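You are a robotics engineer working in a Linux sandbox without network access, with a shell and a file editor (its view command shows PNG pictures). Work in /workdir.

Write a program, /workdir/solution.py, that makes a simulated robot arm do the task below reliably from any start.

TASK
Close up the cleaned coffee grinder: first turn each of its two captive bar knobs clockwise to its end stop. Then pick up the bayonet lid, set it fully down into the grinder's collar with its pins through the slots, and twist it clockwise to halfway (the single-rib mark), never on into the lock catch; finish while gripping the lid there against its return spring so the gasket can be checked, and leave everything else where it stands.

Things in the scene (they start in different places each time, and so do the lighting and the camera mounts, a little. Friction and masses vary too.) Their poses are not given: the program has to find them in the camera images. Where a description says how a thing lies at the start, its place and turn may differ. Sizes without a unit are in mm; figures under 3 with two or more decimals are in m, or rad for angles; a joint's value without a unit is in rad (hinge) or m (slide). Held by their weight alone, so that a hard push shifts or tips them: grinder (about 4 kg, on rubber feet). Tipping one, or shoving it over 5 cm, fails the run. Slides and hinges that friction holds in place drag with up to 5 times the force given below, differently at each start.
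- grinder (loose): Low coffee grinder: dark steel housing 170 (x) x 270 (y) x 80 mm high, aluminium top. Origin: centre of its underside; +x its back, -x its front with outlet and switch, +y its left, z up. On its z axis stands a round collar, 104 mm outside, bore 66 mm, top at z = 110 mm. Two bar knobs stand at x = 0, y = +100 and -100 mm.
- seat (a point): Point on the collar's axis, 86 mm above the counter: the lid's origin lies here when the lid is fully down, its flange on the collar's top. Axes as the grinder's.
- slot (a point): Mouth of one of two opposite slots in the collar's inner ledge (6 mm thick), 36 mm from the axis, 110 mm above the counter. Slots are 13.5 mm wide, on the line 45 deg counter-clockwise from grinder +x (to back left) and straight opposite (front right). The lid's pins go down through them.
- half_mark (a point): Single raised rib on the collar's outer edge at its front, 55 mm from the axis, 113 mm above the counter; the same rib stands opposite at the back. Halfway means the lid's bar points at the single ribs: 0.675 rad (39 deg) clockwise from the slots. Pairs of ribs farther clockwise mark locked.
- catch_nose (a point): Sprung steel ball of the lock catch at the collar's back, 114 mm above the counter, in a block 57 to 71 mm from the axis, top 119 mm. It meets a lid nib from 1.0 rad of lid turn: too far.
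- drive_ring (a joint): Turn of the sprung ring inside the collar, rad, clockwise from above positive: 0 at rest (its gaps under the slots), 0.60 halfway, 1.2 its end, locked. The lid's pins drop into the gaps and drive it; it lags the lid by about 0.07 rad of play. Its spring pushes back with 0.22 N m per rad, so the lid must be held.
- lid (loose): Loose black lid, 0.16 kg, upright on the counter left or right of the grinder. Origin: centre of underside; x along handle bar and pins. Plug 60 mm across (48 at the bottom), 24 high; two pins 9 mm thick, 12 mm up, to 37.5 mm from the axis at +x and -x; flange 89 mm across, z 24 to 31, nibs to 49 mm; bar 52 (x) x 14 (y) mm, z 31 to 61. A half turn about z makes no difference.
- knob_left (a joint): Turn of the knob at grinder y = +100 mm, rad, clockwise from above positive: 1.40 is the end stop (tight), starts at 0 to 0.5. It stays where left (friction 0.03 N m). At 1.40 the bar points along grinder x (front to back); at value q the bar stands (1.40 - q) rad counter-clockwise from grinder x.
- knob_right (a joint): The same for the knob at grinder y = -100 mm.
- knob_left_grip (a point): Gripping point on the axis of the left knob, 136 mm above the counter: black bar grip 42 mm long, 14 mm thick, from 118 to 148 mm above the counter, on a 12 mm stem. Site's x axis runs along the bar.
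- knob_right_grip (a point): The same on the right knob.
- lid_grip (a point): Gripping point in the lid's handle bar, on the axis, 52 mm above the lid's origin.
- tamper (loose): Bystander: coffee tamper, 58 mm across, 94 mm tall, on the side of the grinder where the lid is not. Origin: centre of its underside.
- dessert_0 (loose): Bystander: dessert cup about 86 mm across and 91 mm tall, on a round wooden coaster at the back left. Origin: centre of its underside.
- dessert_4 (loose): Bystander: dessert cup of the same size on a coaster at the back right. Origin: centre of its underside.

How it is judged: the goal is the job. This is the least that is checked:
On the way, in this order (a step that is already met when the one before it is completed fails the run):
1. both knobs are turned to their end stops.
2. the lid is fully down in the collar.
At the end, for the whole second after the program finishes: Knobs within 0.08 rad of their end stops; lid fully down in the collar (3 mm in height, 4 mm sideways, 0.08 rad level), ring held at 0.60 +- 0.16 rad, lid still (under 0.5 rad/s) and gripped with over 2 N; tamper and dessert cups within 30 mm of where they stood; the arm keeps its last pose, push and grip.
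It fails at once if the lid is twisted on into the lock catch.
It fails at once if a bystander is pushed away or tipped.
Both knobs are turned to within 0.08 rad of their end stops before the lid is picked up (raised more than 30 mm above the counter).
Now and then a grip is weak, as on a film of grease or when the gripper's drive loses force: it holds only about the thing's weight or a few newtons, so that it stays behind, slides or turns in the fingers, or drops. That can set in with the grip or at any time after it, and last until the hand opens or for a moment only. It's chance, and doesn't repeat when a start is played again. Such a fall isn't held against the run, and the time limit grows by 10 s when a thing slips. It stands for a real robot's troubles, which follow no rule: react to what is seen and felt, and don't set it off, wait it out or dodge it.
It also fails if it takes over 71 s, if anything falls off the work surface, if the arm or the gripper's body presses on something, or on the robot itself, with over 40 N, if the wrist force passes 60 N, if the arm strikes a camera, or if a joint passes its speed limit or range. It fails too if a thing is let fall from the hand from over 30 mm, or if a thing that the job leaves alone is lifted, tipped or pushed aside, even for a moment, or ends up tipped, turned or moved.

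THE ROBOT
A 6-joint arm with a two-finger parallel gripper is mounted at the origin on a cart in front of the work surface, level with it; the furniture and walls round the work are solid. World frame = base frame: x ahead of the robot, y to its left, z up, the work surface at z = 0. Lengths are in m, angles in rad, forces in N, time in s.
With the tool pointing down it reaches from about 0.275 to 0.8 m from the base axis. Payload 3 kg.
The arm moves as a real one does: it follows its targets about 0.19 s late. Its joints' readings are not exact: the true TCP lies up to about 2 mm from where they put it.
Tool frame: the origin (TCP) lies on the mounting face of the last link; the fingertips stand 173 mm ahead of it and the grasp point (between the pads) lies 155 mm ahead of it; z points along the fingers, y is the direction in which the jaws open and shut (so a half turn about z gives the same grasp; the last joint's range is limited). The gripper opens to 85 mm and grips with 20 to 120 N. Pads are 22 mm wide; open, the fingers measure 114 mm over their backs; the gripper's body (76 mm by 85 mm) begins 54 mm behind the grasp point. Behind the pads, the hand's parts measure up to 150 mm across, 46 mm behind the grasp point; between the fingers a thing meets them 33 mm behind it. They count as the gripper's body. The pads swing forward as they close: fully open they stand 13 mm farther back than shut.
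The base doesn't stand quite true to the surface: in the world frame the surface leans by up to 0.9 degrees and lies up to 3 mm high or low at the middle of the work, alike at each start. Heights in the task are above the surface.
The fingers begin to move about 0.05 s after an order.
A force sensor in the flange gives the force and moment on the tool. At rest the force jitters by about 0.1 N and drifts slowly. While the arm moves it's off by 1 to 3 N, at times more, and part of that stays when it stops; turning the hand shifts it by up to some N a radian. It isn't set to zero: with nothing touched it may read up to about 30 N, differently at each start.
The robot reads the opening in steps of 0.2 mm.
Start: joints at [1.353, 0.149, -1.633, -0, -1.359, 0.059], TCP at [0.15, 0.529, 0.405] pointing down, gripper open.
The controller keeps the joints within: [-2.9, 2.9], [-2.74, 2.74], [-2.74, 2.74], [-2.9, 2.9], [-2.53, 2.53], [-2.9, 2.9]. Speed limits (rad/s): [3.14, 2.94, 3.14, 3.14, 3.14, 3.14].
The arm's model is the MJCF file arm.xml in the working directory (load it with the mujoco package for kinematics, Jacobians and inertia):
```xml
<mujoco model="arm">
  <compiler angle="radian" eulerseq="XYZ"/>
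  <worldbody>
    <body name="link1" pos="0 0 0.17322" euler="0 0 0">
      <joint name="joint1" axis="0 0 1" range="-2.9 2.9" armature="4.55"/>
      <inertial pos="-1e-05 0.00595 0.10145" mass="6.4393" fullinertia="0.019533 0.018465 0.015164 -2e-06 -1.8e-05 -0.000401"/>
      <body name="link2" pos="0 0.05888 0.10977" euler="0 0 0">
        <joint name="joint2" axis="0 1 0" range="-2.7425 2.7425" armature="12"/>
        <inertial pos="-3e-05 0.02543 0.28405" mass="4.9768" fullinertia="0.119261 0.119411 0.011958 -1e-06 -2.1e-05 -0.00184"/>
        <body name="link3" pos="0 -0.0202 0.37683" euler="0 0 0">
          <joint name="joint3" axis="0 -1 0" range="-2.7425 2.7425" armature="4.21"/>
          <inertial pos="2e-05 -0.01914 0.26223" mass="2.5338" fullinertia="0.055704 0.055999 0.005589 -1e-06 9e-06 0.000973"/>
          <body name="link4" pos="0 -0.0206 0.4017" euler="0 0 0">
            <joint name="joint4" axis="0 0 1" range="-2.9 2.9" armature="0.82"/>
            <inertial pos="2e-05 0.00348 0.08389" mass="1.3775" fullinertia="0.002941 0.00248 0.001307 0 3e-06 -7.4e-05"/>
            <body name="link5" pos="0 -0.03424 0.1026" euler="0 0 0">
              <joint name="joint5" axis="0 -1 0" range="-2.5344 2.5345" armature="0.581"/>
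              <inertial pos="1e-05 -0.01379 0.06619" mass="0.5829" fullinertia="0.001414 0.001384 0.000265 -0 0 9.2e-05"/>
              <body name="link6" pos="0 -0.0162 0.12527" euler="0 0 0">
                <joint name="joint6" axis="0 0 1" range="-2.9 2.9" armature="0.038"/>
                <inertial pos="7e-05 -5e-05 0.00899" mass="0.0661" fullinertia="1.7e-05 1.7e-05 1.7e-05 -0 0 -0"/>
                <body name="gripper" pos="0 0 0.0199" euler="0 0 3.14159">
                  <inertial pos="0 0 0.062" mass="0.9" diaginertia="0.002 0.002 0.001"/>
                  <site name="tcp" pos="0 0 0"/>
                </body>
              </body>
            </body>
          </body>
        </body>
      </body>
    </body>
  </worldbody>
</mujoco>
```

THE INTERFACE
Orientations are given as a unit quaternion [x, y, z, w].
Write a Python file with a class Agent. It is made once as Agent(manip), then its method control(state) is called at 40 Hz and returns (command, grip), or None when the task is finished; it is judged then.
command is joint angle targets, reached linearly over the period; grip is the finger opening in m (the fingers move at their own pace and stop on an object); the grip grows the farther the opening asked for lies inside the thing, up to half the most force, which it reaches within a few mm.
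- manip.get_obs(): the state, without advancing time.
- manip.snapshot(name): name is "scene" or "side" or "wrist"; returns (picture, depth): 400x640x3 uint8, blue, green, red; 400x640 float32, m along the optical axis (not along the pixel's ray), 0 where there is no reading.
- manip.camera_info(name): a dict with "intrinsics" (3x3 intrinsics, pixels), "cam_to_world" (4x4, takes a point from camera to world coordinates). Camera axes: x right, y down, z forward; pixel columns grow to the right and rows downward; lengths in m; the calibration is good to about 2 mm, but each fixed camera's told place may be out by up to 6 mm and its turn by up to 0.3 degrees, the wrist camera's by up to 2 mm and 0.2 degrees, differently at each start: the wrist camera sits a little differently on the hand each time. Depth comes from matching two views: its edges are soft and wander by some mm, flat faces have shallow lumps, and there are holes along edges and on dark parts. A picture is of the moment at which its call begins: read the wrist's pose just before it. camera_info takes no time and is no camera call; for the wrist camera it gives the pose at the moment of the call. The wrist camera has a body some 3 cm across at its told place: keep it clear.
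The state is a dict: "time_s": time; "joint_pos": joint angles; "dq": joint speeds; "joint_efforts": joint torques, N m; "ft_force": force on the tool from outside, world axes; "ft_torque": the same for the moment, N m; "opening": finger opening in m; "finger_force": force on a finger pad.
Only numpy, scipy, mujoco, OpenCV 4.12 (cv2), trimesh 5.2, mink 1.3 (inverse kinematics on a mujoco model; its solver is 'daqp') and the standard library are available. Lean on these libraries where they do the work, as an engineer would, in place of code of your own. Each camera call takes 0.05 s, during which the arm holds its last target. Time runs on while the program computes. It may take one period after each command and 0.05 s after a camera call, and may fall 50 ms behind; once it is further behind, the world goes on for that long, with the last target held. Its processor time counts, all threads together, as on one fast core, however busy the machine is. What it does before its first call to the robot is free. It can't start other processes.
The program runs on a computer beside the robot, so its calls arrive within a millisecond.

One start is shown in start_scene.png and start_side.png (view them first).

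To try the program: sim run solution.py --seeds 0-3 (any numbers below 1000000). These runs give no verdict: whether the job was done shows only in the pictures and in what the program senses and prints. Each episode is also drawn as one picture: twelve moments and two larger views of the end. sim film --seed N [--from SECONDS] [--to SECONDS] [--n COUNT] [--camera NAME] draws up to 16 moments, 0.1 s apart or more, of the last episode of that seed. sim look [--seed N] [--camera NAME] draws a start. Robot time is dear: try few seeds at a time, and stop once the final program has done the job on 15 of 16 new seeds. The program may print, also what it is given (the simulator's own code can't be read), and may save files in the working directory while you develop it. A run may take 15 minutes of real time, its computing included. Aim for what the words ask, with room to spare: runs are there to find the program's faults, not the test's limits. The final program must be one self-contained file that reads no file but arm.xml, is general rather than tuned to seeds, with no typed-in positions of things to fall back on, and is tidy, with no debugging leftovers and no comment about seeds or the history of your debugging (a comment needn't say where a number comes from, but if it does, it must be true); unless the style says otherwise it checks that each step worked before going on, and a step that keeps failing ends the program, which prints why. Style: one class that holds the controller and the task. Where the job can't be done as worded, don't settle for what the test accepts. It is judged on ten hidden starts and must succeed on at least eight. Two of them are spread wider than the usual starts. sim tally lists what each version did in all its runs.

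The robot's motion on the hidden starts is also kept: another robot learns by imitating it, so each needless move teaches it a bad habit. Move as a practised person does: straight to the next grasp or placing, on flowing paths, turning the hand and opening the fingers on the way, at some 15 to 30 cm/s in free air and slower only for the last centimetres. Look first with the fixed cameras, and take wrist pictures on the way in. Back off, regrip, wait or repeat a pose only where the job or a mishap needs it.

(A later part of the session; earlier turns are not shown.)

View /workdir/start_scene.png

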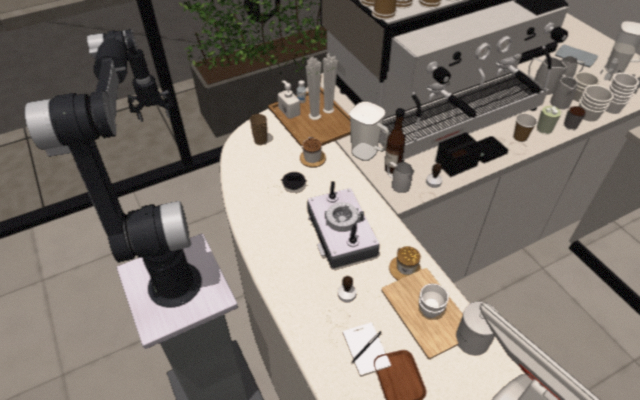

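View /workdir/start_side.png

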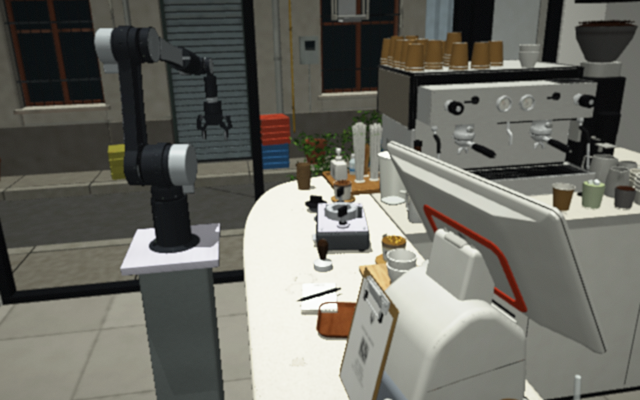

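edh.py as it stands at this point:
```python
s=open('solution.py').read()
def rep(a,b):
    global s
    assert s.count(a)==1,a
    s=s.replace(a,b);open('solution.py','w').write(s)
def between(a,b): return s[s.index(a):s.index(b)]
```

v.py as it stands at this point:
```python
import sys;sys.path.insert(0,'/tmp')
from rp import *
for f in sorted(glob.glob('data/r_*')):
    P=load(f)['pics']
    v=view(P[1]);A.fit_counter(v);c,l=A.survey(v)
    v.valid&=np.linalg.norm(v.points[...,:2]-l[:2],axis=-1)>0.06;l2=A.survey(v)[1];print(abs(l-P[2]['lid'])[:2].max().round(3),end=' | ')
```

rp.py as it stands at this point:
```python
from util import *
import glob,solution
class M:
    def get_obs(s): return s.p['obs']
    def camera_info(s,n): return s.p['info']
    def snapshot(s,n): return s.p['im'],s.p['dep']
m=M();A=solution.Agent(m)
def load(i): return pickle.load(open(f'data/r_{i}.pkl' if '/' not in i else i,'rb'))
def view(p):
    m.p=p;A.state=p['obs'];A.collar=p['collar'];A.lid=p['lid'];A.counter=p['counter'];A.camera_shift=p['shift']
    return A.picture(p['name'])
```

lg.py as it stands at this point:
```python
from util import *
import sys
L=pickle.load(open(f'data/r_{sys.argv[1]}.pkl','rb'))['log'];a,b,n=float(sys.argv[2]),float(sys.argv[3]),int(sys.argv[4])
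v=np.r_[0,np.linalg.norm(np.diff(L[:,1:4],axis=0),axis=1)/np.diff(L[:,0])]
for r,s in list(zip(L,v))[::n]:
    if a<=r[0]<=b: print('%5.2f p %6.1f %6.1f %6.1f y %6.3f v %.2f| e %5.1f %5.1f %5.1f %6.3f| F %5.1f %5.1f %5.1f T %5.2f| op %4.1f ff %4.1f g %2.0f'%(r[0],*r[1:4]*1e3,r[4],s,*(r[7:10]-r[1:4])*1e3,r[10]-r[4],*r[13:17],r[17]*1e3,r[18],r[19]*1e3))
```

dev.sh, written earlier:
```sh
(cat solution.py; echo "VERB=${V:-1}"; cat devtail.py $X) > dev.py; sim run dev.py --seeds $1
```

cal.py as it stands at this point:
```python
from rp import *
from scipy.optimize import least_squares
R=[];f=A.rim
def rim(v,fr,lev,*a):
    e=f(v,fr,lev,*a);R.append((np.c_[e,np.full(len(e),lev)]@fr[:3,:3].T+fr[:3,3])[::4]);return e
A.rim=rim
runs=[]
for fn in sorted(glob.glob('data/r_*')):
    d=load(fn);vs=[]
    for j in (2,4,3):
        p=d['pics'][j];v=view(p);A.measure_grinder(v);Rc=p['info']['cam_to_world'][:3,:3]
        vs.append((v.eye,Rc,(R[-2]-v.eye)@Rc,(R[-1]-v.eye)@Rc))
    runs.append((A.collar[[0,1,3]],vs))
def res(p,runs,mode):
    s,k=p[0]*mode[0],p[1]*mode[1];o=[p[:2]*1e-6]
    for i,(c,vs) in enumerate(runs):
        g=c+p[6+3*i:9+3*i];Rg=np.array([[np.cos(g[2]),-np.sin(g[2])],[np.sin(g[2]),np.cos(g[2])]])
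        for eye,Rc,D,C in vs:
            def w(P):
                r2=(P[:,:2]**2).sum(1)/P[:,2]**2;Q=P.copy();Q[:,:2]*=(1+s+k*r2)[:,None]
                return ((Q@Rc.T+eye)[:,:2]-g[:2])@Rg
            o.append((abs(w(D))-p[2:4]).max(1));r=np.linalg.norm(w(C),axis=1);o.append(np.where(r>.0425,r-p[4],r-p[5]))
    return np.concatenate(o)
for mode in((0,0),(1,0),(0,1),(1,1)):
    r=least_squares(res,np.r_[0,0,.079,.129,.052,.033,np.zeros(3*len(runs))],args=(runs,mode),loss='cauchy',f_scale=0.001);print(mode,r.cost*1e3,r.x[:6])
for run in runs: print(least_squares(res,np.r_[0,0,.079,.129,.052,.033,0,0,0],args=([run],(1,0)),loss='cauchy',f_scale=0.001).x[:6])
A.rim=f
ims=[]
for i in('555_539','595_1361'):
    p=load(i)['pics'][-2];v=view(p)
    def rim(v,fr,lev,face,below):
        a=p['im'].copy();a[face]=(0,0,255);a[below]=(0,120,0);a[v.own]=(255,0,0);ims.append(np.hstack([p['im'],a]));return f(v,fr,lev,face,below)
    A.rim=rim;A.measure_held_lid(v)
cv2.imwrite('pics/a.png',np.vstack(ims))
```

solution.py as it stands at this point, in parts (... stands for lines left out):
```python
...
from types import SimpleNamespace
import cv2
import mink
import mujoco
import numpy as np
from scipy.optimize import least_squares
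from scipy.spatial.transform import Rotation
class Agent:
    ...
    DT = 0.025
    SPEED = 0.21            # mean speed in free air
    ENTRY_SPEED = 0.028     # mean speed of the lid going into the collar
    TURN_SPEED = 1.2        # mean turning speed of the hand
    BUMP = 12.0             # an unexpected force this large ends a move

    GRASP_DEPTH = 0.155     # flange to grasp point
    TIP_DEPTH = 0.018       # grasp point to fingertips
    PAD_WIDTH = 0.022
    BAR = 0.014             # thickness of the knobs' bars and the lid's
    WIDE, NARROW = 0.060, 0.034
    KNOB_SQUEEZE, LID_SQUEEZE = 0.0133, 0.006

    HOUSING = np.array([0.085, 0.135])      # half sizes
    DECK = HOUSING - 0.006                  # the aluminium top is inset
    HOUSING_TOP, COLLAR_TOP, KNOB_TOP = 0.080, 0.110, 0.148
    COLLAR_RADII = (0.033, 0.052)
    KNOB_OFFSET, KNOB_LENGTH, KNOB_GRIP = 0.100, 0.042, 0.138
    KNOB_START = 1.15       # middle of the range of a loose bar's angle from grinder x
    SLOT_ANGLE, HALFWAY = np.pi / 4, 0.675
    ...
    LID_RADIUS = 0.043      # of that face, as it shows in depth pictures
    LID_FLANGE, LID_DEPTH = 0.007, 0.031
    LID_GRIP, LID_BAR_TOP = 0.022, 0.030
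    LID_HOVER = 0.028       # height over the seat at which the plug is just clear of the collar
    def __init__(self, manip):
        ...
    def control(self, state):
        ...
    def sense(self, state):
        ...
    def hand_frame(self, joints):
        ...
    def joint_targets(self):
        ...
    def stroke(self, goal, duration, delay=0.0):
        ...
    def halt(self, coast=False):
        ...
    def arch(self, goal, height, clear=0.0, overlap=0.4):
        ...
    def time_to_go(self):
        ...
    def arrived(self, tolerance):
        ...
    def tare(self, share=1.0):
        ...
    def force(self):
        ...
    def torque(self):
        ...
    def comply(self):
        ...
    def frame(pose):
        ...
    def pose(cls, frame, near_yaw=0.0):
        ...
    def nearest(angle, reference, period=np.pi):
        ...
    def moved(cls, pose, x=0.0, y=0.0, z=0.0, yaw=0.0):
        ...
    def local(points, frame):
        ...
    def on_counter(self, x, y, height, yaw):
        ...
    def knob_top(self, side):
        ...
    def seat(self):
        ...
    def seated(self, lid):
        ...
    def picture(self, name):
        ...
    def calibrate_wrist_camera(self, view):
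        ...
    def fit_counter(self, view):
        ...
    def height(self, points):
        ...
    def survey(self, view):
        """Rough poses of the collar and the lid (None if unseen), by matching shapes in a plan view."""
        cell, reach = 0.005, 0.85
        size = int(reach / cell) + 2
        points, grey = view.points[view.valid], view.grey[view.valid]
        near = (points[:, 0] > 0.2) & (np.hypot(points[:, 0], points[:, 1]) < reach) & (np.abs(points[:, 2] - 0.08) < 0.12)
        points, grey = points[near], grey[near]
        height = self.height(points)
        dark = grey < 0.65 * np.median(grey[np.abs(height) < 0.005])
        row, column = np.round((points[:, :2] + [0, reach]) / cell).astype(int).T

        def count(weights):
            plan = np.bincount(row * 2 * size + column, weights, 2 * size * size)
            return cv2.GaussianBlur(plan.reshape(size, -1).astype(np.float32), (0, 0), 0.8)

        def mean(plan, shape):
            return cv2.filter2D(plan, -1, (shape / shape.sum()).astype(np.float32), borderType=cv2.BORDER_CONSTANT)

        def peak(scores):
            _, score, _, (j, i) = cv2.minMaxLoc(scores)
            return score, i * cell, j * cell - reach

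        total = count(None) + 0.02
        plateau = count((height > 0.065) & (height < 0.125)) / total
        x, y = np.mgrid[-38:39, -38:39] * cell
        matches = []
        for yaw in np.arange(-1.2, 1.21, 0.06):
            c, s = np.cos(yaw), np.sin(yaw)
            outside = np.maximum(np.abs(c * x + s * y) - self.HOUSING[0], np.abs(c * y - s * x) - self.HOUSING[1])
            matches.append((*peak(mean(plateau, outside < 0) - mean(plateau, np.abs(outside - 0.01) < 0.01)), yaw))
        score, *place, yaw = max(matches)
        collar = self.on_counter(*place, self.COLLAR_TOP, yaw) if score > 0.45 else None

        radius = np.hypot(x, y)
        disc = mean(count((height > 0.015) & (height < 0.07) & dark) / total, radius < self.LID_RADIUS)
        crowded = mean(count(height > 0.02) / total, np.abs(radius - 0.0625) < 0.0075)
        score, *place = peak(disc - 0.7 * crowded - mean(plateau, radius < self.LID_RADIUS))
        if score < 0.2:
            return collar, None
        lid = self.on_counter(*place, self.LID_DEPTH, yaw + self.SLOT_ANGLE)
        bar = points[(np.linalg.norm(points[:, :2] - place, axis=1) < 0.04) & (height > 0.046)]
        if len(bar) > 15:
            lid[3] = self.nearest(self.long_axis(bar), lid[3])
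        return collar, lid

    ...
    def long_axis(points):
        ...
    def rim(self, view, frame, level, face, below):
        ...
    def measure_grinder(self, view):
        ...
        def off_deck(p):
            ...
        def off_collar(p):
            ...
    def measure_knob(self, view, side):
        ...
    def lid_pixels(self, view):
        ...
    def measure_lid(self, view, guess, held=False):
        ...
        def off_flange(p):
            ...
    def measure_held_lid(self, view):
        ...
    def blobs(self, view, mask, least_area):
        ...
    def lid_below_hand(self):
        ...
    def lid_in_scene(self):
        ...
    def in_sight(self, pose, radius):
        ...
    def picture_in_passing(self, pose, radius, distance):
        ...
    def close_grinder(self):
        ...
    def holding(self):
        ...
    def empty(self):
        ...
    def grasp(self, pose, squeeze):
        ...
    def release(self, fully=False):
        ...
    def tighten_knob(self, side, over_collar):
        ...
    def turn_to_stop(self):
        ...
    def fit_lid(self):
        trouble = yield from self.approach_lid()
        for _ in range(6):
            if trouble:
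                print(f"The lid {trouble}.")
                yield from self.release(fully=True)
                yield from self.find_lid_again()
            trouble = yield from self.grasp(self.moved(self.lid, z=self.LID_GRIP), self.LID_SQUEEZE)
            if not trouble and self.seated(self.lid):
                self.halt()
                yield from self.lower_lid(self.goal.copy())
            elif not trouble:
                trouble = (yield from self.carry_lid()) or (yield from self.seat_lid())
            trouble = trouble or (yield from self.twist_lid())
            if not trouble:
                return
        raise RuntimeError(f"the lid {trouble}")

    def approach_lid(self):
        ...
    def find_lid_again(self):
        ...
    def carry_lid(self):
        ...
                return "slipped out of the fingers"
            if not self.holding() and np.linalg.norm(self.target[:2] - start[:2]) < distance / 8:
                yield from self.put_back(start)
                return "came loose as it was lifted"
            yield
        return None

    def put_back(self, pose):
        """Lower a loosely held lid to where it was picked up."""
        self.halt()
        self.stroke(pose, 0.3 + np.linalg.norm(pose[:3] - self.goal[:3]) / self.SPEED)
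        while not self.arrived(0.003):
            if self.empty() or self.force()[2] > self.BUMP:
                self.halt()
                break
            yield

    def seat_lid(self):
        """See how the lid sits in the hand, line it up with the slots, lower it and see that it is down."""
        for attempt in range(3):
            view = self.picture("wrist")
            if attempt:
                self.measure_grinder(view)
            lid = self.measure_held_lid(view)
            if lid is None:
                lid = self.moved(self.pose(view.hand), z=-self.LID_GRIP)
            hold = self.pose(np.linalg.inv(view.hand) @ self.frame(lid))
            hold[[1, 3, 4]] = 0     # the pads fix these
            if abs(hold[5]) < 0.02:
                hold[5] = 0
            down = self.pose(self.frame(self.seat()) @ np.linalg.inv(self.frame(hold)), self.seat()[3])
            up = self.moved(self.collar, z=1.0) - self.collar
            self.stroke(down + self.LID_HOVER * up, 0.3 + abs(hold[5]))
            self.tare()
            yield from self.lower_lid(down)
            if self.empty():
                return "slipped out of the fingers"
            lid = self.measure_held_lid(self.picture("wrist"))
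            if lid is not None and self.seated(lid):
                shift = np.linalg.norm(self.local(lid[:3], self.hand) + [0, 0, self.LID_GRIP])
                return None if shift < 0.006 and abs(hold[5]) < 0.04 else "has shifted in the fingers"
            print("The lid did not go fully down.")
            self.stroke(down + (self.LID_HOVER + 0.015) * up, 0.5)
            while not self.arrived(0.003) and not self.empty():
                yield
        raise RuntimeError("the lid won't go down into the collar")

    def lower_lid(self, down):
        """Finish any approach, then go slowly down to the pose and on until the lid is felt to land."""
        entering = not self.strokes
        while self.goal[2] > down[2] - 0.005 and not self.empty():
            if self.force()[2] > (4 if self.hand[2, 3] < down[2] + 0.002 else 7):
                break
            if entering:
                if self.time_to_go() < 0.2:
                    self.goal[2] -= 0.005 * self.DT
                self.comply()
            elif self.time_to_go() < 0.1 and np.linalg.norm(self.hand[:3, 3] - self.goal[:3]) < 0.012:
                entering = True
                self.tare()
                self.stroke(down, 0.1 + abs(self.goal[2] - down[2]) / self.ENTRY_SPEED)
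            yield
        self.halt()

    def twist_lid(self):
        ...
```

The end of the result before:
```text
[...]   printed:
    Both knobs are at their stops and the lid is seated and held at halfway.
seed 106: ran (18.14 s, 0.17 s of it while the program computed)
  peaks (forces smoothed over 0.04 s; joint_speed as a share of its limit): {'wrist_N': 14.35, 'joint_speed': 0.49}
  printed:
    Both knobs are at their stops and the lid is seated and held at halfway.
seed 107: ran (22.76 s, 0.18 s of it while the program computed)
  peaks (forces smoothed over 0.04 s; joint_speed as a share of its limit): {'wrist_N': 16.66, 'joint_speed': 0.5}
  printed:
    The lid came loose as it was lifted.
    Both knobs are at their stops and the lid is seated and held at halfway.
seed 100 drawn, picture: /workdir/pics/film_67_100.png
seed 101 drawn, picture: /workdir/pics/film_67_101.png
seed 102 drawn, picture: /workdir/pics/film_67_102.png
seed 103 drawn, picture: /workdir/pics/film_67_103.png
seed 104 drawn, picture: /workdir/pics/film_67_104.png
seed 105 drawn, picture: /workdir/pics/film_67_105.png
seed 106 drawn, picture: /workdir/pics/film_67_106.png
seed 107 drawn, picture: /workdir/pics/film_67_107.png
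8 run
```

```bash
cd /workdir; python - <<'E'
from edh import *
rep('''        score, *place = peak(disc - 0.7 * crowded - mean(plateau, radius < self.LID_RADIUS))
''','''        tall = mean(count(height > 0.072) / total, radius < 0.06)
        flat = mean(count(np.abs(height - self.LID_DEPTH + 0.002) < 0.007) / total, radius < self.LID_RADIUS)
        score, *place = peak(np.minimum(disc, 1.5 * flat) - 0.7 * crowded - 3 * tall)
''')
rep("        if score < 0.2:","        if score < 0.35:")
E
sed 's/        if score < 0.35:/        print(round(score,2),np.round(place,2),end=" ")\n&/' solution.py > /tmp/solution.py; sed -i "s/,end=' | '//" v.py; python v.py; rm /tmp/solution.py
```

```text
0.68 [0.4  0.21] 0.22 [0.64 0.39] 0.005
0.68 [0.41 0.37] 0.33 [0.68 0.37] 0.005
0.61 [0.51 0.41] 0.28 [0.7  0.39] 0.01
0.75 [ 0.48 -0.25] 0.29 [0.68 0.4 ] 0.0
0.71 [0.44 0.35] 0.11 [0.64 0.43] 0.005
0.7 [ 0.5  -0.21] 0.22 [0.72 0.41] 0.005
0.61 [0.48 0.18] 0.08 [0.7  0.38] 0.005
0.69 [0.48 0.39] 0.21 [0.76 0.39] 0.005
0.83 [ 0.5  -0.26] 0.2 [0.66 0.4 ] 0.005
0.52 [0.42 0.36] 0.35 [0.68 0.37] 0.01
0.75 [0.52 0.24] 0.11 [0.7  0.39] 0.005
0.69 [ 0.46 -0.24] 0.26 [0.7  0.39] 0.005
0.5 [0.41 0.33] 0.15 [0.64 0.43] 0.01
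0.84 [ 0.38 -0.26] 0.28 [0.75 0.39] 0.005
0.54 [0.58 0.39] 0.33 [0.66 0.4 ] 0.005
0.82 [ 0.43 -0.28] 0.1 [0.68 0.36] 0.0
0.77 [ 0.5  -0.31] 0.24 [0.73 0.39] 0.005
0.71 [ 0.54 -0.18] 0.17 [0.74 0.38] 0.005
0.65 [0.42 0.41] 0.07 [0.68 0.43] 0.01
0.65 [0.41 0.21] 0.22 [0.71 0.38] 0.005
0.89 [ 0.44 -0.18] 0.22 [0.73 0.38] 0.005
0.66 [0.38 0.39] 0.1 [ 0.46 -0.28] 0.005
0.85 [ 0.44 -0.16] 0.25 [0.74 0.38] 0.0
0.69 [0.48 0.28] 0.17 [0.67 0.39] 0.005
0.8 [ 0.44 -0.25] 0.2 [0.74 0.39] 0.005
0.7 [ 0.57 -0.24] 0.05 [ 0.74 -0.24] 0.005
0.8 [ 0.46 -0.25] 0.26 [0.68 0.39] 0.005
0.68 [ 0.48 -0.3 ] 0.15 [0.66 0.39] 0.0
```

```bash
cd /workdir; python - <<'E'
from edh import *
rep("dark = grey < 0.65 * np.median(grey[np.abs(height) < 0.005])","darkness = np.interp(grey / np.median(grey[np.abs(height) < 0.005]), [0.4, 0.7], [1, 0])")
rep("count((height > 0.015) & (height < 0.07) & dark)","count(darkness * (height > 0.015) * (height < 0.07))")
rep("np.minimum(disc, 1.5 * flat)","np.minimum(disc, 2 * flat)")
E
sed 's/        if score < 0.35:/        print(round(score,2),end=" ")\n&/' solution.py > /tmp/solution.py;  python v.py | tr '\n' '|'; rm /tmp/solution.py
cat > v2.py <<'E'
from rp import *
o=[]
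for i in('535_158','565_478','470_243'):
    p=load(i)['pics'][1];v=view(p);A.fit_counter(v);h=cv2.applyColorMap(np.clip(A.height(v.points)/0.12*255,0,255).astype(np.uint8),cv2.COLORMAP_TURBO);h[~v.valid]=0
    o.append(np.hstack([p['im'][120:200,230:360],h[120:200,230:360]]))
cv2.imwrite('pics/a.png',cv2.resize(np.vstack(o),None,fx=4,fy=4,interpolation=0))
E
python v2.py
```

View /workdir/pics/a.png

```text
0.79 0.16 0.005|0.78 0.42 0.0|0.64 0.14 0.005|0.86 0.2 0.0|0.75 0.13 0.0|0.86 0.3 0.0|0.68 0.12 0.0|0.79 0.2 0.0|0.82 0.21 0.0|0.69 0.2 0.005|0.76 0.2 0.0|0.83 0.11 0.0|0.65 0.2 0.005|0.82 0.17 0.0|0.66 0.27 0.0|0.87 0.18 0.0|0.85 0.1 0.0|0.82 0.26 0.0|0.69 0.11 0.0|0.75 0.29 0.0|0.88 0.19 0.0|0.79 0.08 0.0|0.86 0.23 0.0|0.71 0.2 0.0|0.76 0.08 0.0|0.82 0.09 0.0|0.86 0.29 0.0|0.85 0.25 0.0|
```

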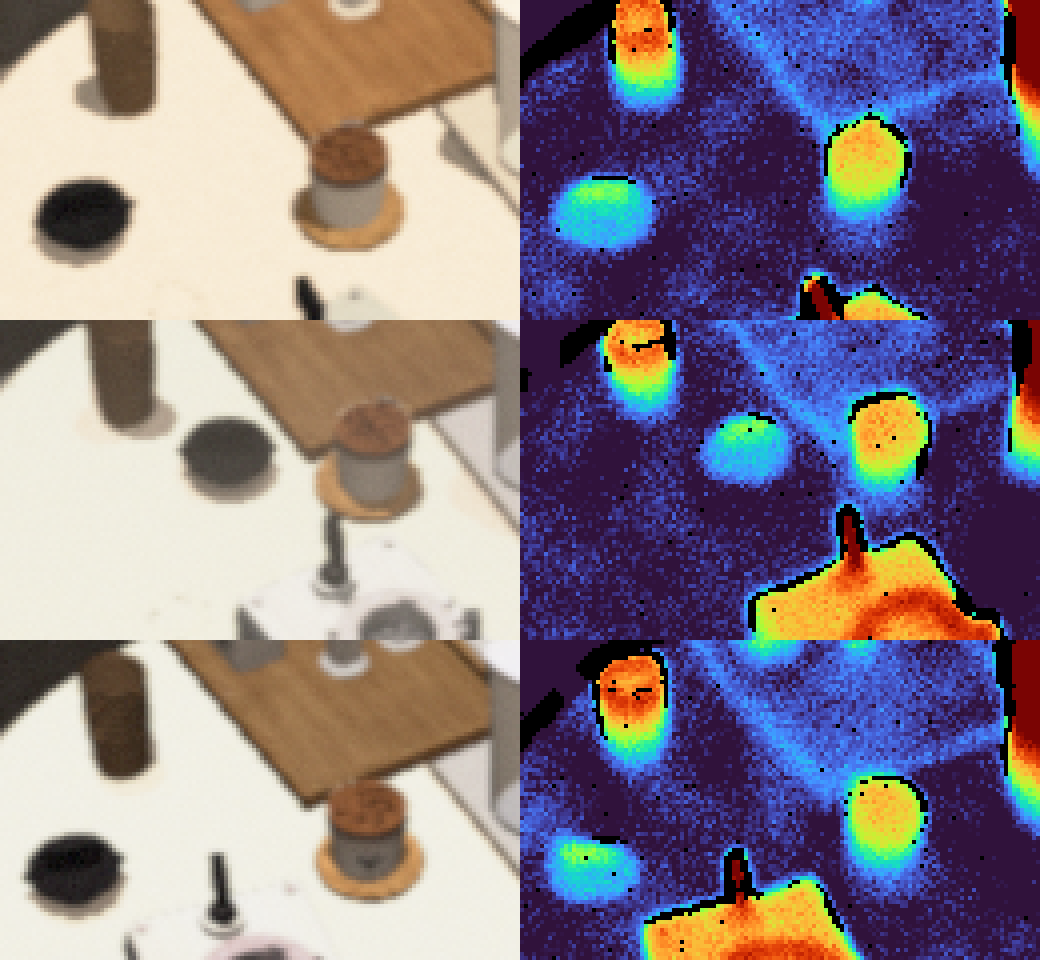

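```bash
cd /workdir; sim run solution.py --seeds 200-207 | grep -v -e drawn -e printed; sim run solution.py --seeds 208-215 | grep -v -e drawn -e printed; python - <<'E'
import cv2,glob,numpy as np
o=[]
for s in range(200,216):
    im=cv2.imread(glob.glob(f'pics/film_*_{s}.png')[0])[675:,:600];im=cv2.resize(im,(440,330),interpolation=cv2.INTER_AREA);cv2.putText(im,str(s),(380,20),0,0.6,(0,0,255),2);o.append(im)
cv2.imwrite('pics/a.png',np.vstack([np.hstack(o[i:i+4]) for i in range(0,16,4)]))
E
```

View /workdir/pics/a.png

```text
seed 200: ran (17.9 s, 0.17 s of it while the program computed)
  peaks (forces smoothed over 0.04 s; joint_speed as a share of its limit): {'wrist_N': 20.06, 'joint_speed': 0.69}
    Both knobs are at their stops and the lid is seated and held at halfway.
seed 201: ran (20.51 s, 0.18 s of it while the program computed)
  peaks (forces smoothed over 0.04 s; joint_speed as a share of its limit): {'wrist_N': 56.59, 'joint_speed': 0.49}
    The lid came loose as it was lifted.
    Both knobs are at their stops and the lid is seated and held at halfway.
seed 202: ran (17.37 s, 0.19 s of it while the program computed)
  peaks (forces smoothed over 0.04 s; joint_speed as a share of its limit): {'wrist_N': 12.53, 'joint_speed': 0.63}
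    Both knobs are at their stops and the lid is seated and held at halfway.
seed 203: ran (21.21 s, 0.18 s of it while the program computed)
  peaks (forces smoothed over 0.04 s; joint_speed as a share of its limit): {'wrist_N': 15.74, 'joint_speed': 0.64}
    The lid came loose as it was lifted.
    The lid came loose as it was lifted.
    Both knobs are at their stops and the lid is seated and held at halfway.
seed 204: ran (18.66 s, 0.18 s of it while the program computed)
  peaks (forces smoothed over 0.04 s; joint_speed as a share of its limit): {'wrist_N': 26.41, 'joint_speed': 0.63}
    Both knobs are at their stops and the lid is seated and held at halfway.
seed 205: ran (18.17 s, 0.17 s of it while the program computed)
  peaks (forces smoothed over 0.04 s; joint_speed as a share of its limit): {'wrist_N': 22.67, 'joint_speed': 0.61}
    Both knobs are at their stops and the lid is seated and held at halfway.
seed 206: ran (17.39 s, 0.17 s of it while the program computed)
  peaks (forces smoothed over 0.04 s; joint_speed as a share of its limit): {'wrist_N': 25.88, 'joint_speed': 0.65}
    Both knobs are at their stops and the lid is seated and held at halfway.
seed 207: ran (18.55 s, 0.17 s of it while the program computed)
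  peaks (forces smoothed over 0.04 s; joint_speed as a share of its limit): {'wrist_N': 26.57, 'joint_speed': 0.48}
    Both knobs are at their stops and the lid is seated and held at halfway.
8 run
seed 208: ran (19.88 s, 0.18 s of it while the program computed)
  peaks (forces smoothed over 0.04 s; joint_speed as a share of its limit): {'wrist_N': 23.5, 'joint_speed': 0.47}
    Both knobs are at their stops and the lid is seated and held at halfway.
seed 209: ran (17.55 s, 0.17 s of it while the program computed)
  peaks (forces smoothed over 0.04 s; joint_speed as a share of its limit): {'wrist_N': 16.85, 'joint_speed': 0.65}
    Both knobs are at their stops and the lid is seated and held at halfway.
seed 210: ran (19.93 s, 0.18 s of it while the program computed)
  peaks (forces smoothed over 0.04 s; joint_speed as a share of its limit): {'wrist_N': 14.74, 'joint_speed': 0.64}
    The lid came loose as it was lifted.
    Both knobs are at their stops and the lid is seated and held at halfway.
seed 211: ran (20.08 s, 0.18 s of it while the program computed)
  peaks (forces smoothed over 0.04 s; joint_speed as a share of its limit): {'wrist_N': 20.71, 'joint_speed': 0.49}
    Both knobs are at their stops and the lid is seated and held at halfway.
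seed 212: ran (19.87 s, 0.17 s of it while the program computed)
  peaks (forces smoothed over 0.04 s; joint_speed as a share of its limit): {'wrist_N': 16.73, 'joint_speed': 0.63}
    Both knobs are at their stops and the lid is seated and held at halfway.
seed 213: ran (17.65 s, 0.17 s of it while the program computed)
  peaks (forces smoothed over 0.04 s; joint_speed as a share of its limit): {'wrist_N': 18.32, 'joint_speed': 0.65}
    Both knobs are at their stops and the lid is seated and held at halfway.
seed 214: ran (17.41 s, 0.18 s of it while the program computed)
  peaks (forces smoothed over 0.04 s; joint_speed as a share of its limit): {'wrist_N': 17.25, 'joint_speed': 0.65}
    Both knobs are at their stops and the lid is seated and held at halfway.
seed 215: ran (19.76 s, 0.18 s of it while the program computed)
  peaks (forces smoothed over 0.04 s; joint_speed as a share of its limit): {'wrist_N': 15.67, 'joint_speed': 0.49}
    Both knobs are at their stops and the lid is seated and held at halfway.
8 run
```

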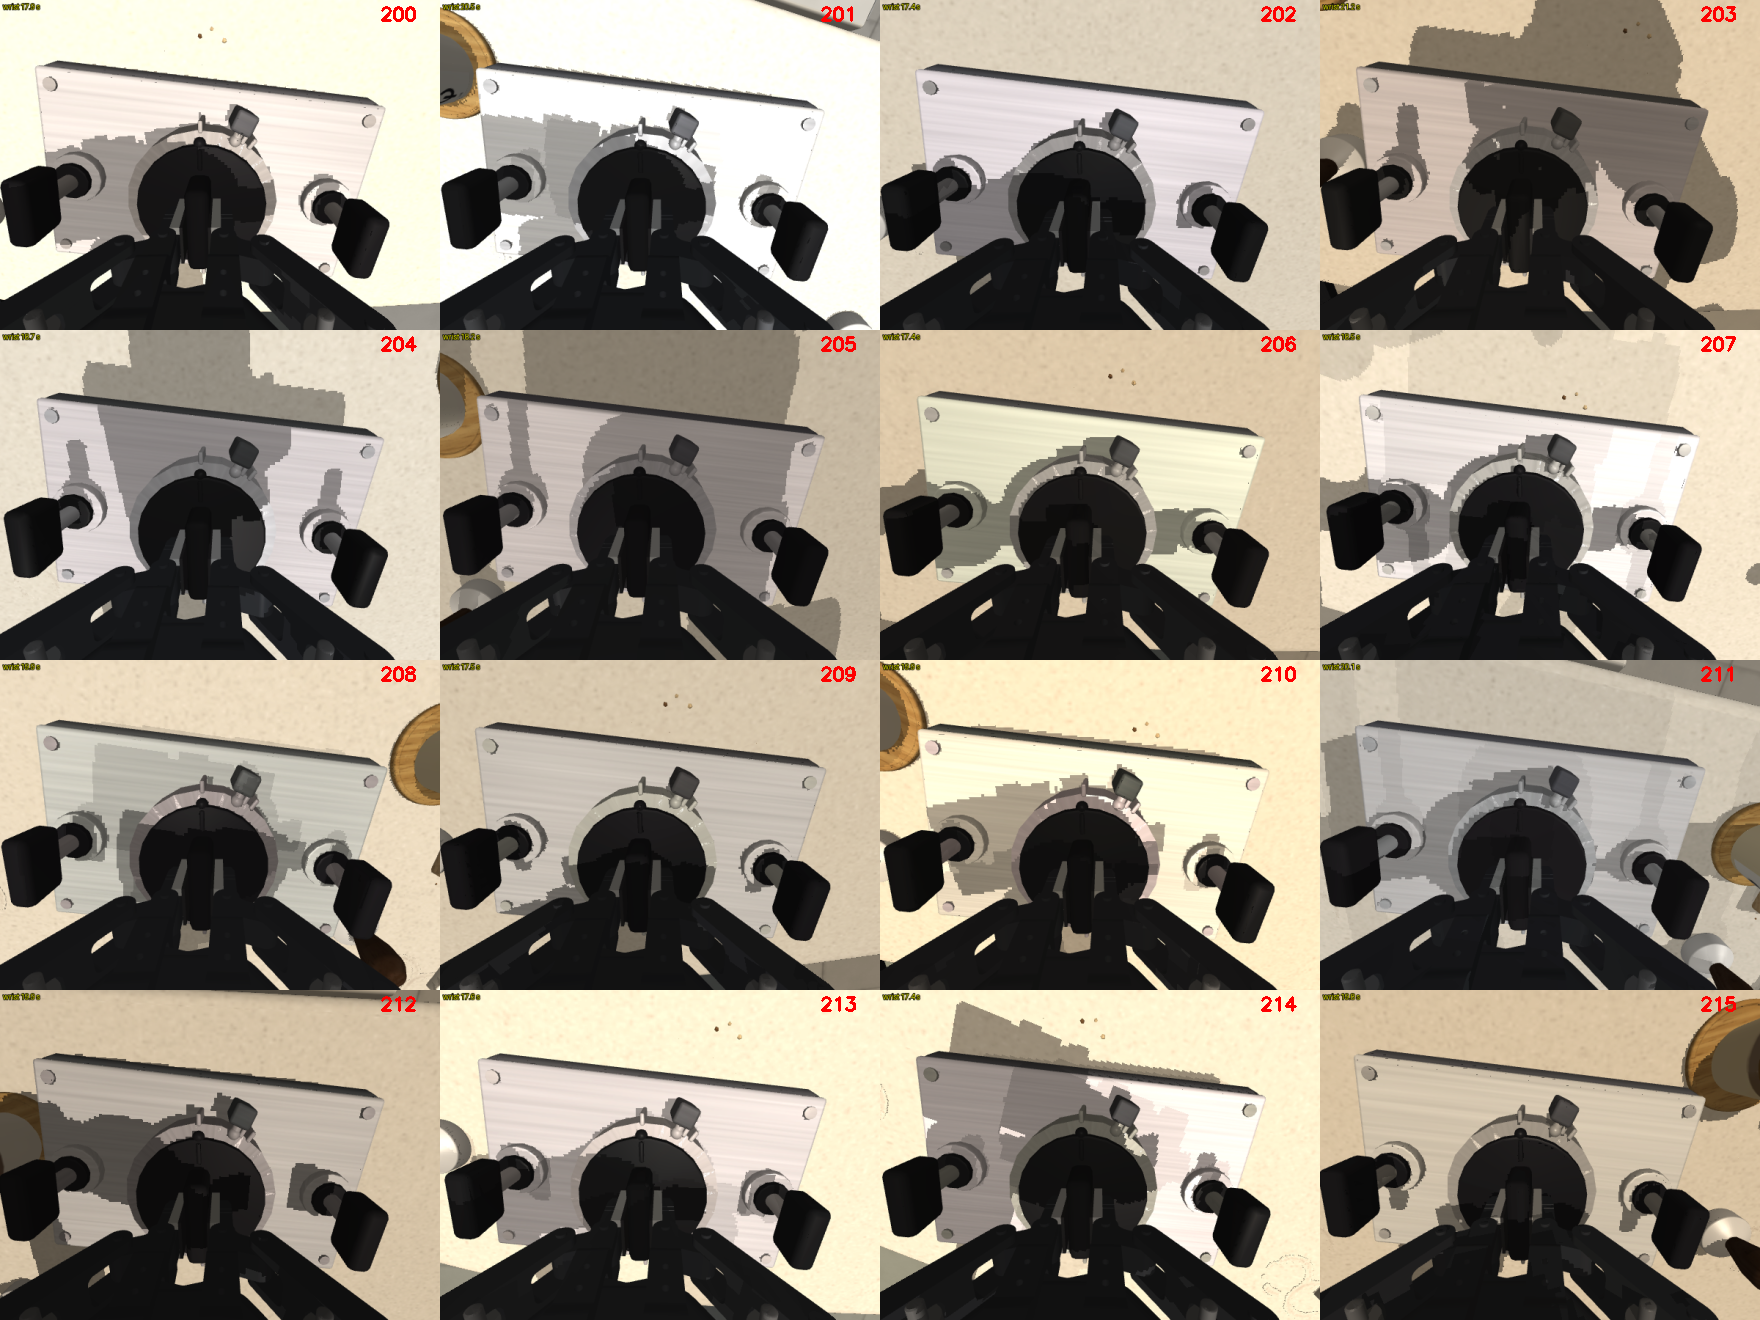

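```bash
cd /workdir; sim film --seed 201 --from 12.4 --to 15.4 --n 16 --camera wrist; cp $(ls -t pics/part_*201.png | head -1) pics/a.png; V=1 bash dev.sh 201 | grep -e peaks -e grasp -e The -e data/
```

View /workdir/pics/a.png

```text
picture: /workdir/pics/part_1_201.png
  peaks (forces smoothed over 0.04 s; joint_speed as a share of its limit): {'wrist_N': 35.84, 'joint_speed': 0.49}
    4.72 grasp None rel [ 0.0011 -0.0986  0.0291  1.1482] F [ 0.3 18.7 17.7] T -0.11 op 0.0138 ff 20
    8.67 grasp None rel [-0.0004  0.1003  0.0284  1.2818] F [-7.2 16.4 16. ] T 0.10 op 0.0138 ff 20
    13.02 grasp None rel [-0.1792  0.1902 -0.056  -0.1145] F [-1.3  0.8 16.5] T 0.01 op 0.0130 ff 62
    data/r_610_144.pkl [ 0.0003 -0.001   0.    ]
```

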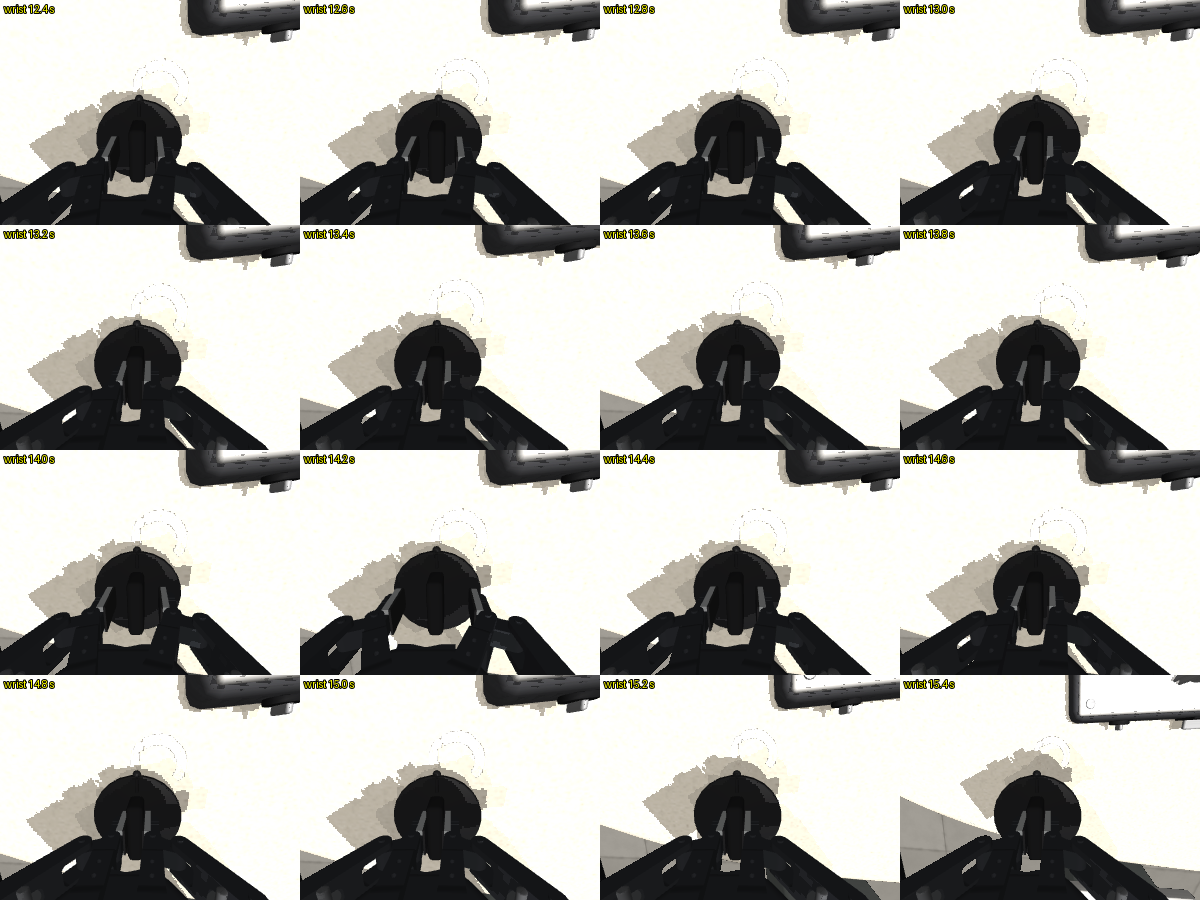

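```bash
cd /workdir; cat > x3.py <<'E'
_C=Agent
class Agent(_C):
    _t=None
    def carry_lid(s):
        if s._t is None: s._t=s.state['time_s']+0.2
        return (yield from super().carry_lid())
    def control(s,st):
        r=super().control(st)
        if r is not None and s._t and 0<st['time_s']-s._t<0.11: return r[0],0.0146
        if r is None:
            L=np.array(s._log);k=(L[:,0]>s._t+0.1)&(L[:,0]<s._t+1.3);print('put-back peak Fz',L[k,15].max())
        return r
E
X=x3.py V=0 bash dev.sh 201 | grep -e peak -e The -e Both -e Giving -e stopped
python - <<'E'
from edh import *
rep(between("    def put_back(","    def seat_lid("),'''    def put_back(self, pose):
        """Lower a lid that came loose to where it was picked up. It may have slid and so land early."""
        self.halt()
        self.stroke(pose, 0.6 + 2 * np.linalg.norm(pose[:3] - self.goal[:3]) / self.SPEED)
        while not self.arrived(0.003):
            if self.state["finger_force"] > 25 and self.time_to_go() < 0.55:
                self.grip = self.LIGHT_SQUEEZE      # lets the bar slide up between the pads on landing
            if self.empty() or self.force()[2] > 7:
                self.halt()
                break
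            yield

''')
rep("KNOB_SQUEEZE, LID_SQUEEZE = 0.0133, 0.006","LIGHT_SQUEEZE, KNOB_SQUEEZE, LID_SQUEEZE = 0.0136, 0.0133, 0.006")
rep('''            if self.state["finger_force"] > 25 and self.time_to_go() < 0.55:
                self.grip = self.LIGHT_SQUEEZE      # lets the bar slide up between the pads on landing
            if self.empty() or self.force()[2] > 7:
''','''            if self.holding():      # the grip is back: ease it, so that the bar can slide up on landing
                self.grip = self.LIGHT_SQUEEZE
            if self.empty() or self.force()[2] > self.BUMP:
''')
E
echo after; X=x3.py V=0 bash dev.sh 201,202 | grep -e peak -e The -e Both -e Giving -e stopped; python lg.py 610_144 13.1 14.4 2
```

```text
seed 201: stopped at 13.53 s: the force at the wrist passed 60 N (13.53 s, 0.19 s of it while the program computed)
  peaks (forces smoothed over 0.04 s; joint_speed as a share of its limit): {'wrist_N': 70.01, 'joint_speed': 0.49}
    The lid came loose as it was lifted.
after
  peaks (forces smoothed over 0.04 s; joint_speed as a share of its limit): {'wrist_N': 48.97, 'joint_speed': 0.49}
    The lid came loose as it was lifted.
    Both knobs are at their stops and the lid is seated and held at halfway.
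    put-back peak Fz 46.74518896742387
  peaks (forces smoothed over 0.04 s; joint_speed as a share of its limit): {'wrist_N': 21.73, 'joint_speed': 0.63}
    The lid came loose as it was lifted.
    Both knobs are at their stops and the lid is seated and held at halfway.
    put-back peak Fz 21.523819681743916
13.12 p  402.6  241.1   52.0 y  0.053 v 0.00| e  -0.2  -0.3  24.0 -0.000| F  -1.6   0.9  11.3 T -0.01| op 13.0 ff 60.5 g  6
13.18 p  402.1  240.7   52.5 y  0.053 v 0.03| e   0.3   0.1  36.0 -0.000| F   0.0   0.5   1.0 T -0.01| op 13.0 ff 58.6 g  6
13.22 p  400.2  239.4   55.4 y  0.053 v 0.09| e   0.0   0.0  -0.0 -0.000| F   0.1   0.3  -1.7 T -0.02| op 14.2 ff  0.0 g  6
13.28 p  397.9  237.8   61.4 y  0.053 v 0.14| e   2.3   1.6  -6.1  0.000| F  -0.2   0.2  -1.0 T -0.01| op 14.6 ff  0.2 g  6
13.32 p  397.8  237.7   66.9 y  0.053 v 0.09| e   2.5   1.8 -11.8  0.000| F  -0.3  -0.0   1.4 T -0.00| op 14.6 ff  0.0 g  6
13.38 p  398.7  238.2   67.4 y  0.053 v 0.02| e   0.0   0.0   0.0  0.000| F  -4.1  -3.1  15.9 T  0.00| op 12.2 ff 62.7 g 60
13.43 p  399.1  238.4   66.8 y  0.053 v 0.02| e  -0.4  -0.2   0.5 -0.000| F -12.3  -9.4  46.7 T  0.02| op 13.4 ff 26.1 g 60
13.47 p  400.2  239.3   65.5 y  0.053 v 0.05| e  -1.5  -1.1   1.8  0.000| F  -2.9  -2.1  12.1 T  0.00| op 19.6 ff  0.0 g 60
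13.53 p  400.6  239.6   65.4 y  0.053 v 0.00| e  -1.9  -1.4   2.0  0.000| F  -0.7  -0.3   3.3 T -0.00| op 27.0 ff  0.0 g 60
13.57 p  400.6  239.6   65.4 y  0.053 v 0.00| e  -1.9  -1.4   2.0  0.000| F  -0.2   0.1   1.1 T -0.01| op 34.4 ff  0.0 g 60
13.62 p  400.3  239.4   65.4 y  0.053 v 0.01| e  -1.6  -1.2   2.0  0.000| F   0.0   0.2   0.7 T -0.01| op 41.8 ff  0.0 g 60
13.68 p  399.6  238.9   65.4 y  0.053 v 0.02| e  -0.9  -0.6   2.0  0.000| F   0.1   0.2   0.6 T -0.01| op 49.2 ff  0.0 g 60
13.72 p  399.0  238.5   65.4 y  0.053 v 0.01| e  -0.3  -0.2   1.9  0.000| F  -0.0   0.2   0.4 T -0.01| op 56.6 ff  0.0 g 60
13.82 p  398.6  238.2   65.5 y  0.053 v 0.00| e   0.0   0.0   0.9 -0.000| F  -0.0  -0.1  -0.2 T  0.00| op 59.9 ff  0.0 g 34
13.88 p  398.6  238.2   65.8 y  0.053 v 0.01| e  -0.1  -0.0  -2.8 -0.001| F   0.0  -0.1  -0.4 T -0.00| op 57.5 ff  0.0 g 34
13.93 p  398.7  238.3   66.2 y  0.053 v 0.01| e  -0.3  -0.2  -7.7 -0.003| F   0.1  -0.0  -0.3 T -0.00| op 50.5 ff  0.0 g 34
13.97 p  398.7  238.3   66.2 y  0.053 v 0.00| e  -0.5  -0.2 -10.9 -0.004| F   0.0  -0.0  -0.3 T -0.00| op 43.1 ff  0.0 g 34
14.03 p  398.5  238.2   65.7 y  0.053 v 0.02| e  -0.3  -0.1 -12.9 -0.004| F  -0.1  -0.1   0.1 T -0.00| op 35.6 ff  0.0 g 34
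14.07 p  399.0  238.5   64.4 y  0.053 v 0.03| e  -0.9  -0.5 -13.0 -0.005| F  -0.1  -0.1   0.1 T  0.00| op 34.0 ff  0.0 g 34
14.12 p  399.7  239.0   62.4 y  0.052 v 0.05| e  -1.5  -0.9 -11.2 -0.004| F  -0.0  -0.1   0.1 T -0.00| op 34.0 ff  0.0 g 34
14.18 p  399.7  239.0   59.8 y  0.051 v 0.05| e  -1.6  -0.9  -8.6 -0.002| F  -0.0  -0.1  -0.5 T -0.01| op 34.0 ff  0.0 g 34
14.22 p  399.2  238.6   57.2 y  0.050 v 0.05| e  -1.0  -0.6  -6.0 -0.001| F  -0.1  -0.0  -0.7 T -0.01| op 34.0 ff  0.0 g 34
14.28 p  398.7  238.3   55.1 y  0.049 v 0.04| e  -0.5  -0.2  -3.9 -0.001| F  -0.1  -0.1  -0.4 T  0.00| op 34.0 ff  0.0 g 34
14.32 p  398.4  238.1   53.7 y  0.048 v 0.03| e  -0.2  -0.0  -2.4  0.000| F  -0.0   0.0   0.0 T  0.00| op 34.0 ff  0.0 g  6
14.38 p  398.3  238.0   52.8 y  0.048 v 0.01| e  -0.2   0.0  -1.6  0.000| F  -0.0   0.0   0.0 T  0.00| op 31.5 ff  0.0 g  6
```

```bash
cd /workdir; python - <<'E'
from edh import *
rep('''            if self.holding():      # the grip is back: ease it, so that the bar can slide up on landing
                self.grip = self.LIGHT_SQUEEZE
''','''            if self.hand[2, 3] - pose[2] < 0.027:
                self.grip = self.LIGHT_SQUEEZE      # lets the bar slide up between the pads on landing
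''')
rep("0.6 + 2 * np.linalg.norm(pose[:3] - self.goal[:3]) / self.SPEED","0.4 + 1.5 * np.linalg.norm(pose[:3] - self.goal[:3]) / self.SPEED")
E
X=x3.py V=0 bash dev.sh 201,202 | grep -e peak -e The -e Both -e Giving -e stopped
sed -e "s/+0.2$/+0.5/" -e "s/<0.11:/<0.06:/" -e "s/+1.3)/+2.0)/" x3.py > x4.py;  X=x4.py V=0 bash dev.sh 201,203 | grep -e peak -e The -e Both -e Giving -e stopped
```

```text
  peaks (forces smoothed over 0.04 s; joint_speed as a share of its limit): {'wrist_N': 36.28, 'joint_speed': 0.49}
    The lid came loose as it was lifted.
    Both knobs are at their stops and the lid is seated and held at halfway.
    put-back peak Fz 18.816205058380337
  peaks (forces smoothed over 0.04 s; joint_speed as a share of its limit): {'wrist_N': 19.64, 'joint_speed': 0.63}
    The lid came loose as it was lifted.
    The lid came loose as it was lifted.
    The lid came loose as it was lifted.
    Both knobs are at their stops and the lid is seated and held at halfway.
    put-back peak Fz 18.599833718782655
  peaks (forces smoothed over 0.04 s; joint_speed as a share of its limit): {'wrist_N': 36.21, 'joint_speed': 0.49}
    The lid came loose as it was lifted.
    Both knobs are at their stops and the lid is seated and held at halfway.
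    put-back peak Fz 32.6226931073815
  peaks (forces smoothed over 0.04 s; joint_speed as a share of its limit): {'wrist_N': 35.51, 'joint_speed': 0.64}
    The lid came loose as it was lifted.
    Both knobs are at their stops and the lid is seated and held at halfway.
    put-back peak Fz 35.689697628183794
```

```bash
cd /workdir; python - <<'E'
from edh import *
rep('''            if entering:
''','''            if entering:
                if not self.holding():
                    self.grip = self.LIGHT_SQUEEZE      # it may slide and land early
''')
rep('''            yield
        self.halt()

    def twist_lid''','''            yield
        self.halt()
        if self.empty():
            return "slipped out of the fingers"
        return None if self.grip == self.LID_SQUEEZE else "came loose on the way down"

    def twist_lid''')
rep('''            yield from self.lower_lid(down)
            if self.empty():
                return "slipped out of the fingers"
''','''            trouble = yield from self.lower_lid(down)
            if trouble:
                return trouble
''')
rep("                yield from self.lower_lid(self.goal.copy())","                trouble = yield from self.lower_lid(self.goal.copy())")
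rep("for _ in range(6):","for _ in range(8):")
E
sed -e "s/carry_lid/seat_lid/" -e "s/+0.2$/+0.95/" -e "s/<0.11:/<0.06:/" x3.py > x4.py;  X=x4.py V=0 bash dev.sh 202,203 | grep -e peak -e The -e Both -e Giving -e stopped
```

```text
  peaks (forces smoothed over 0.04 s; joint_speed as a share of its limit): {'wrist_N': 14.79, 'joint_speed': 0.63}
    The lid came loose on the way down.
    Both knobs are at their stops and the lid is seated and held at halfway.
    put-back peak Fz 14.566787658000578
  peaks (forces smoothed over 0.04 s; joint_speed as a share of its limit): {'wrist_N': 15.83, 'joint_speed': 0.64}
    The lid came loose on the way down.
    Both knobs are at their stops and the lid is seated and held at halfway.
    put-back peak Fz 16.32866492309882
```

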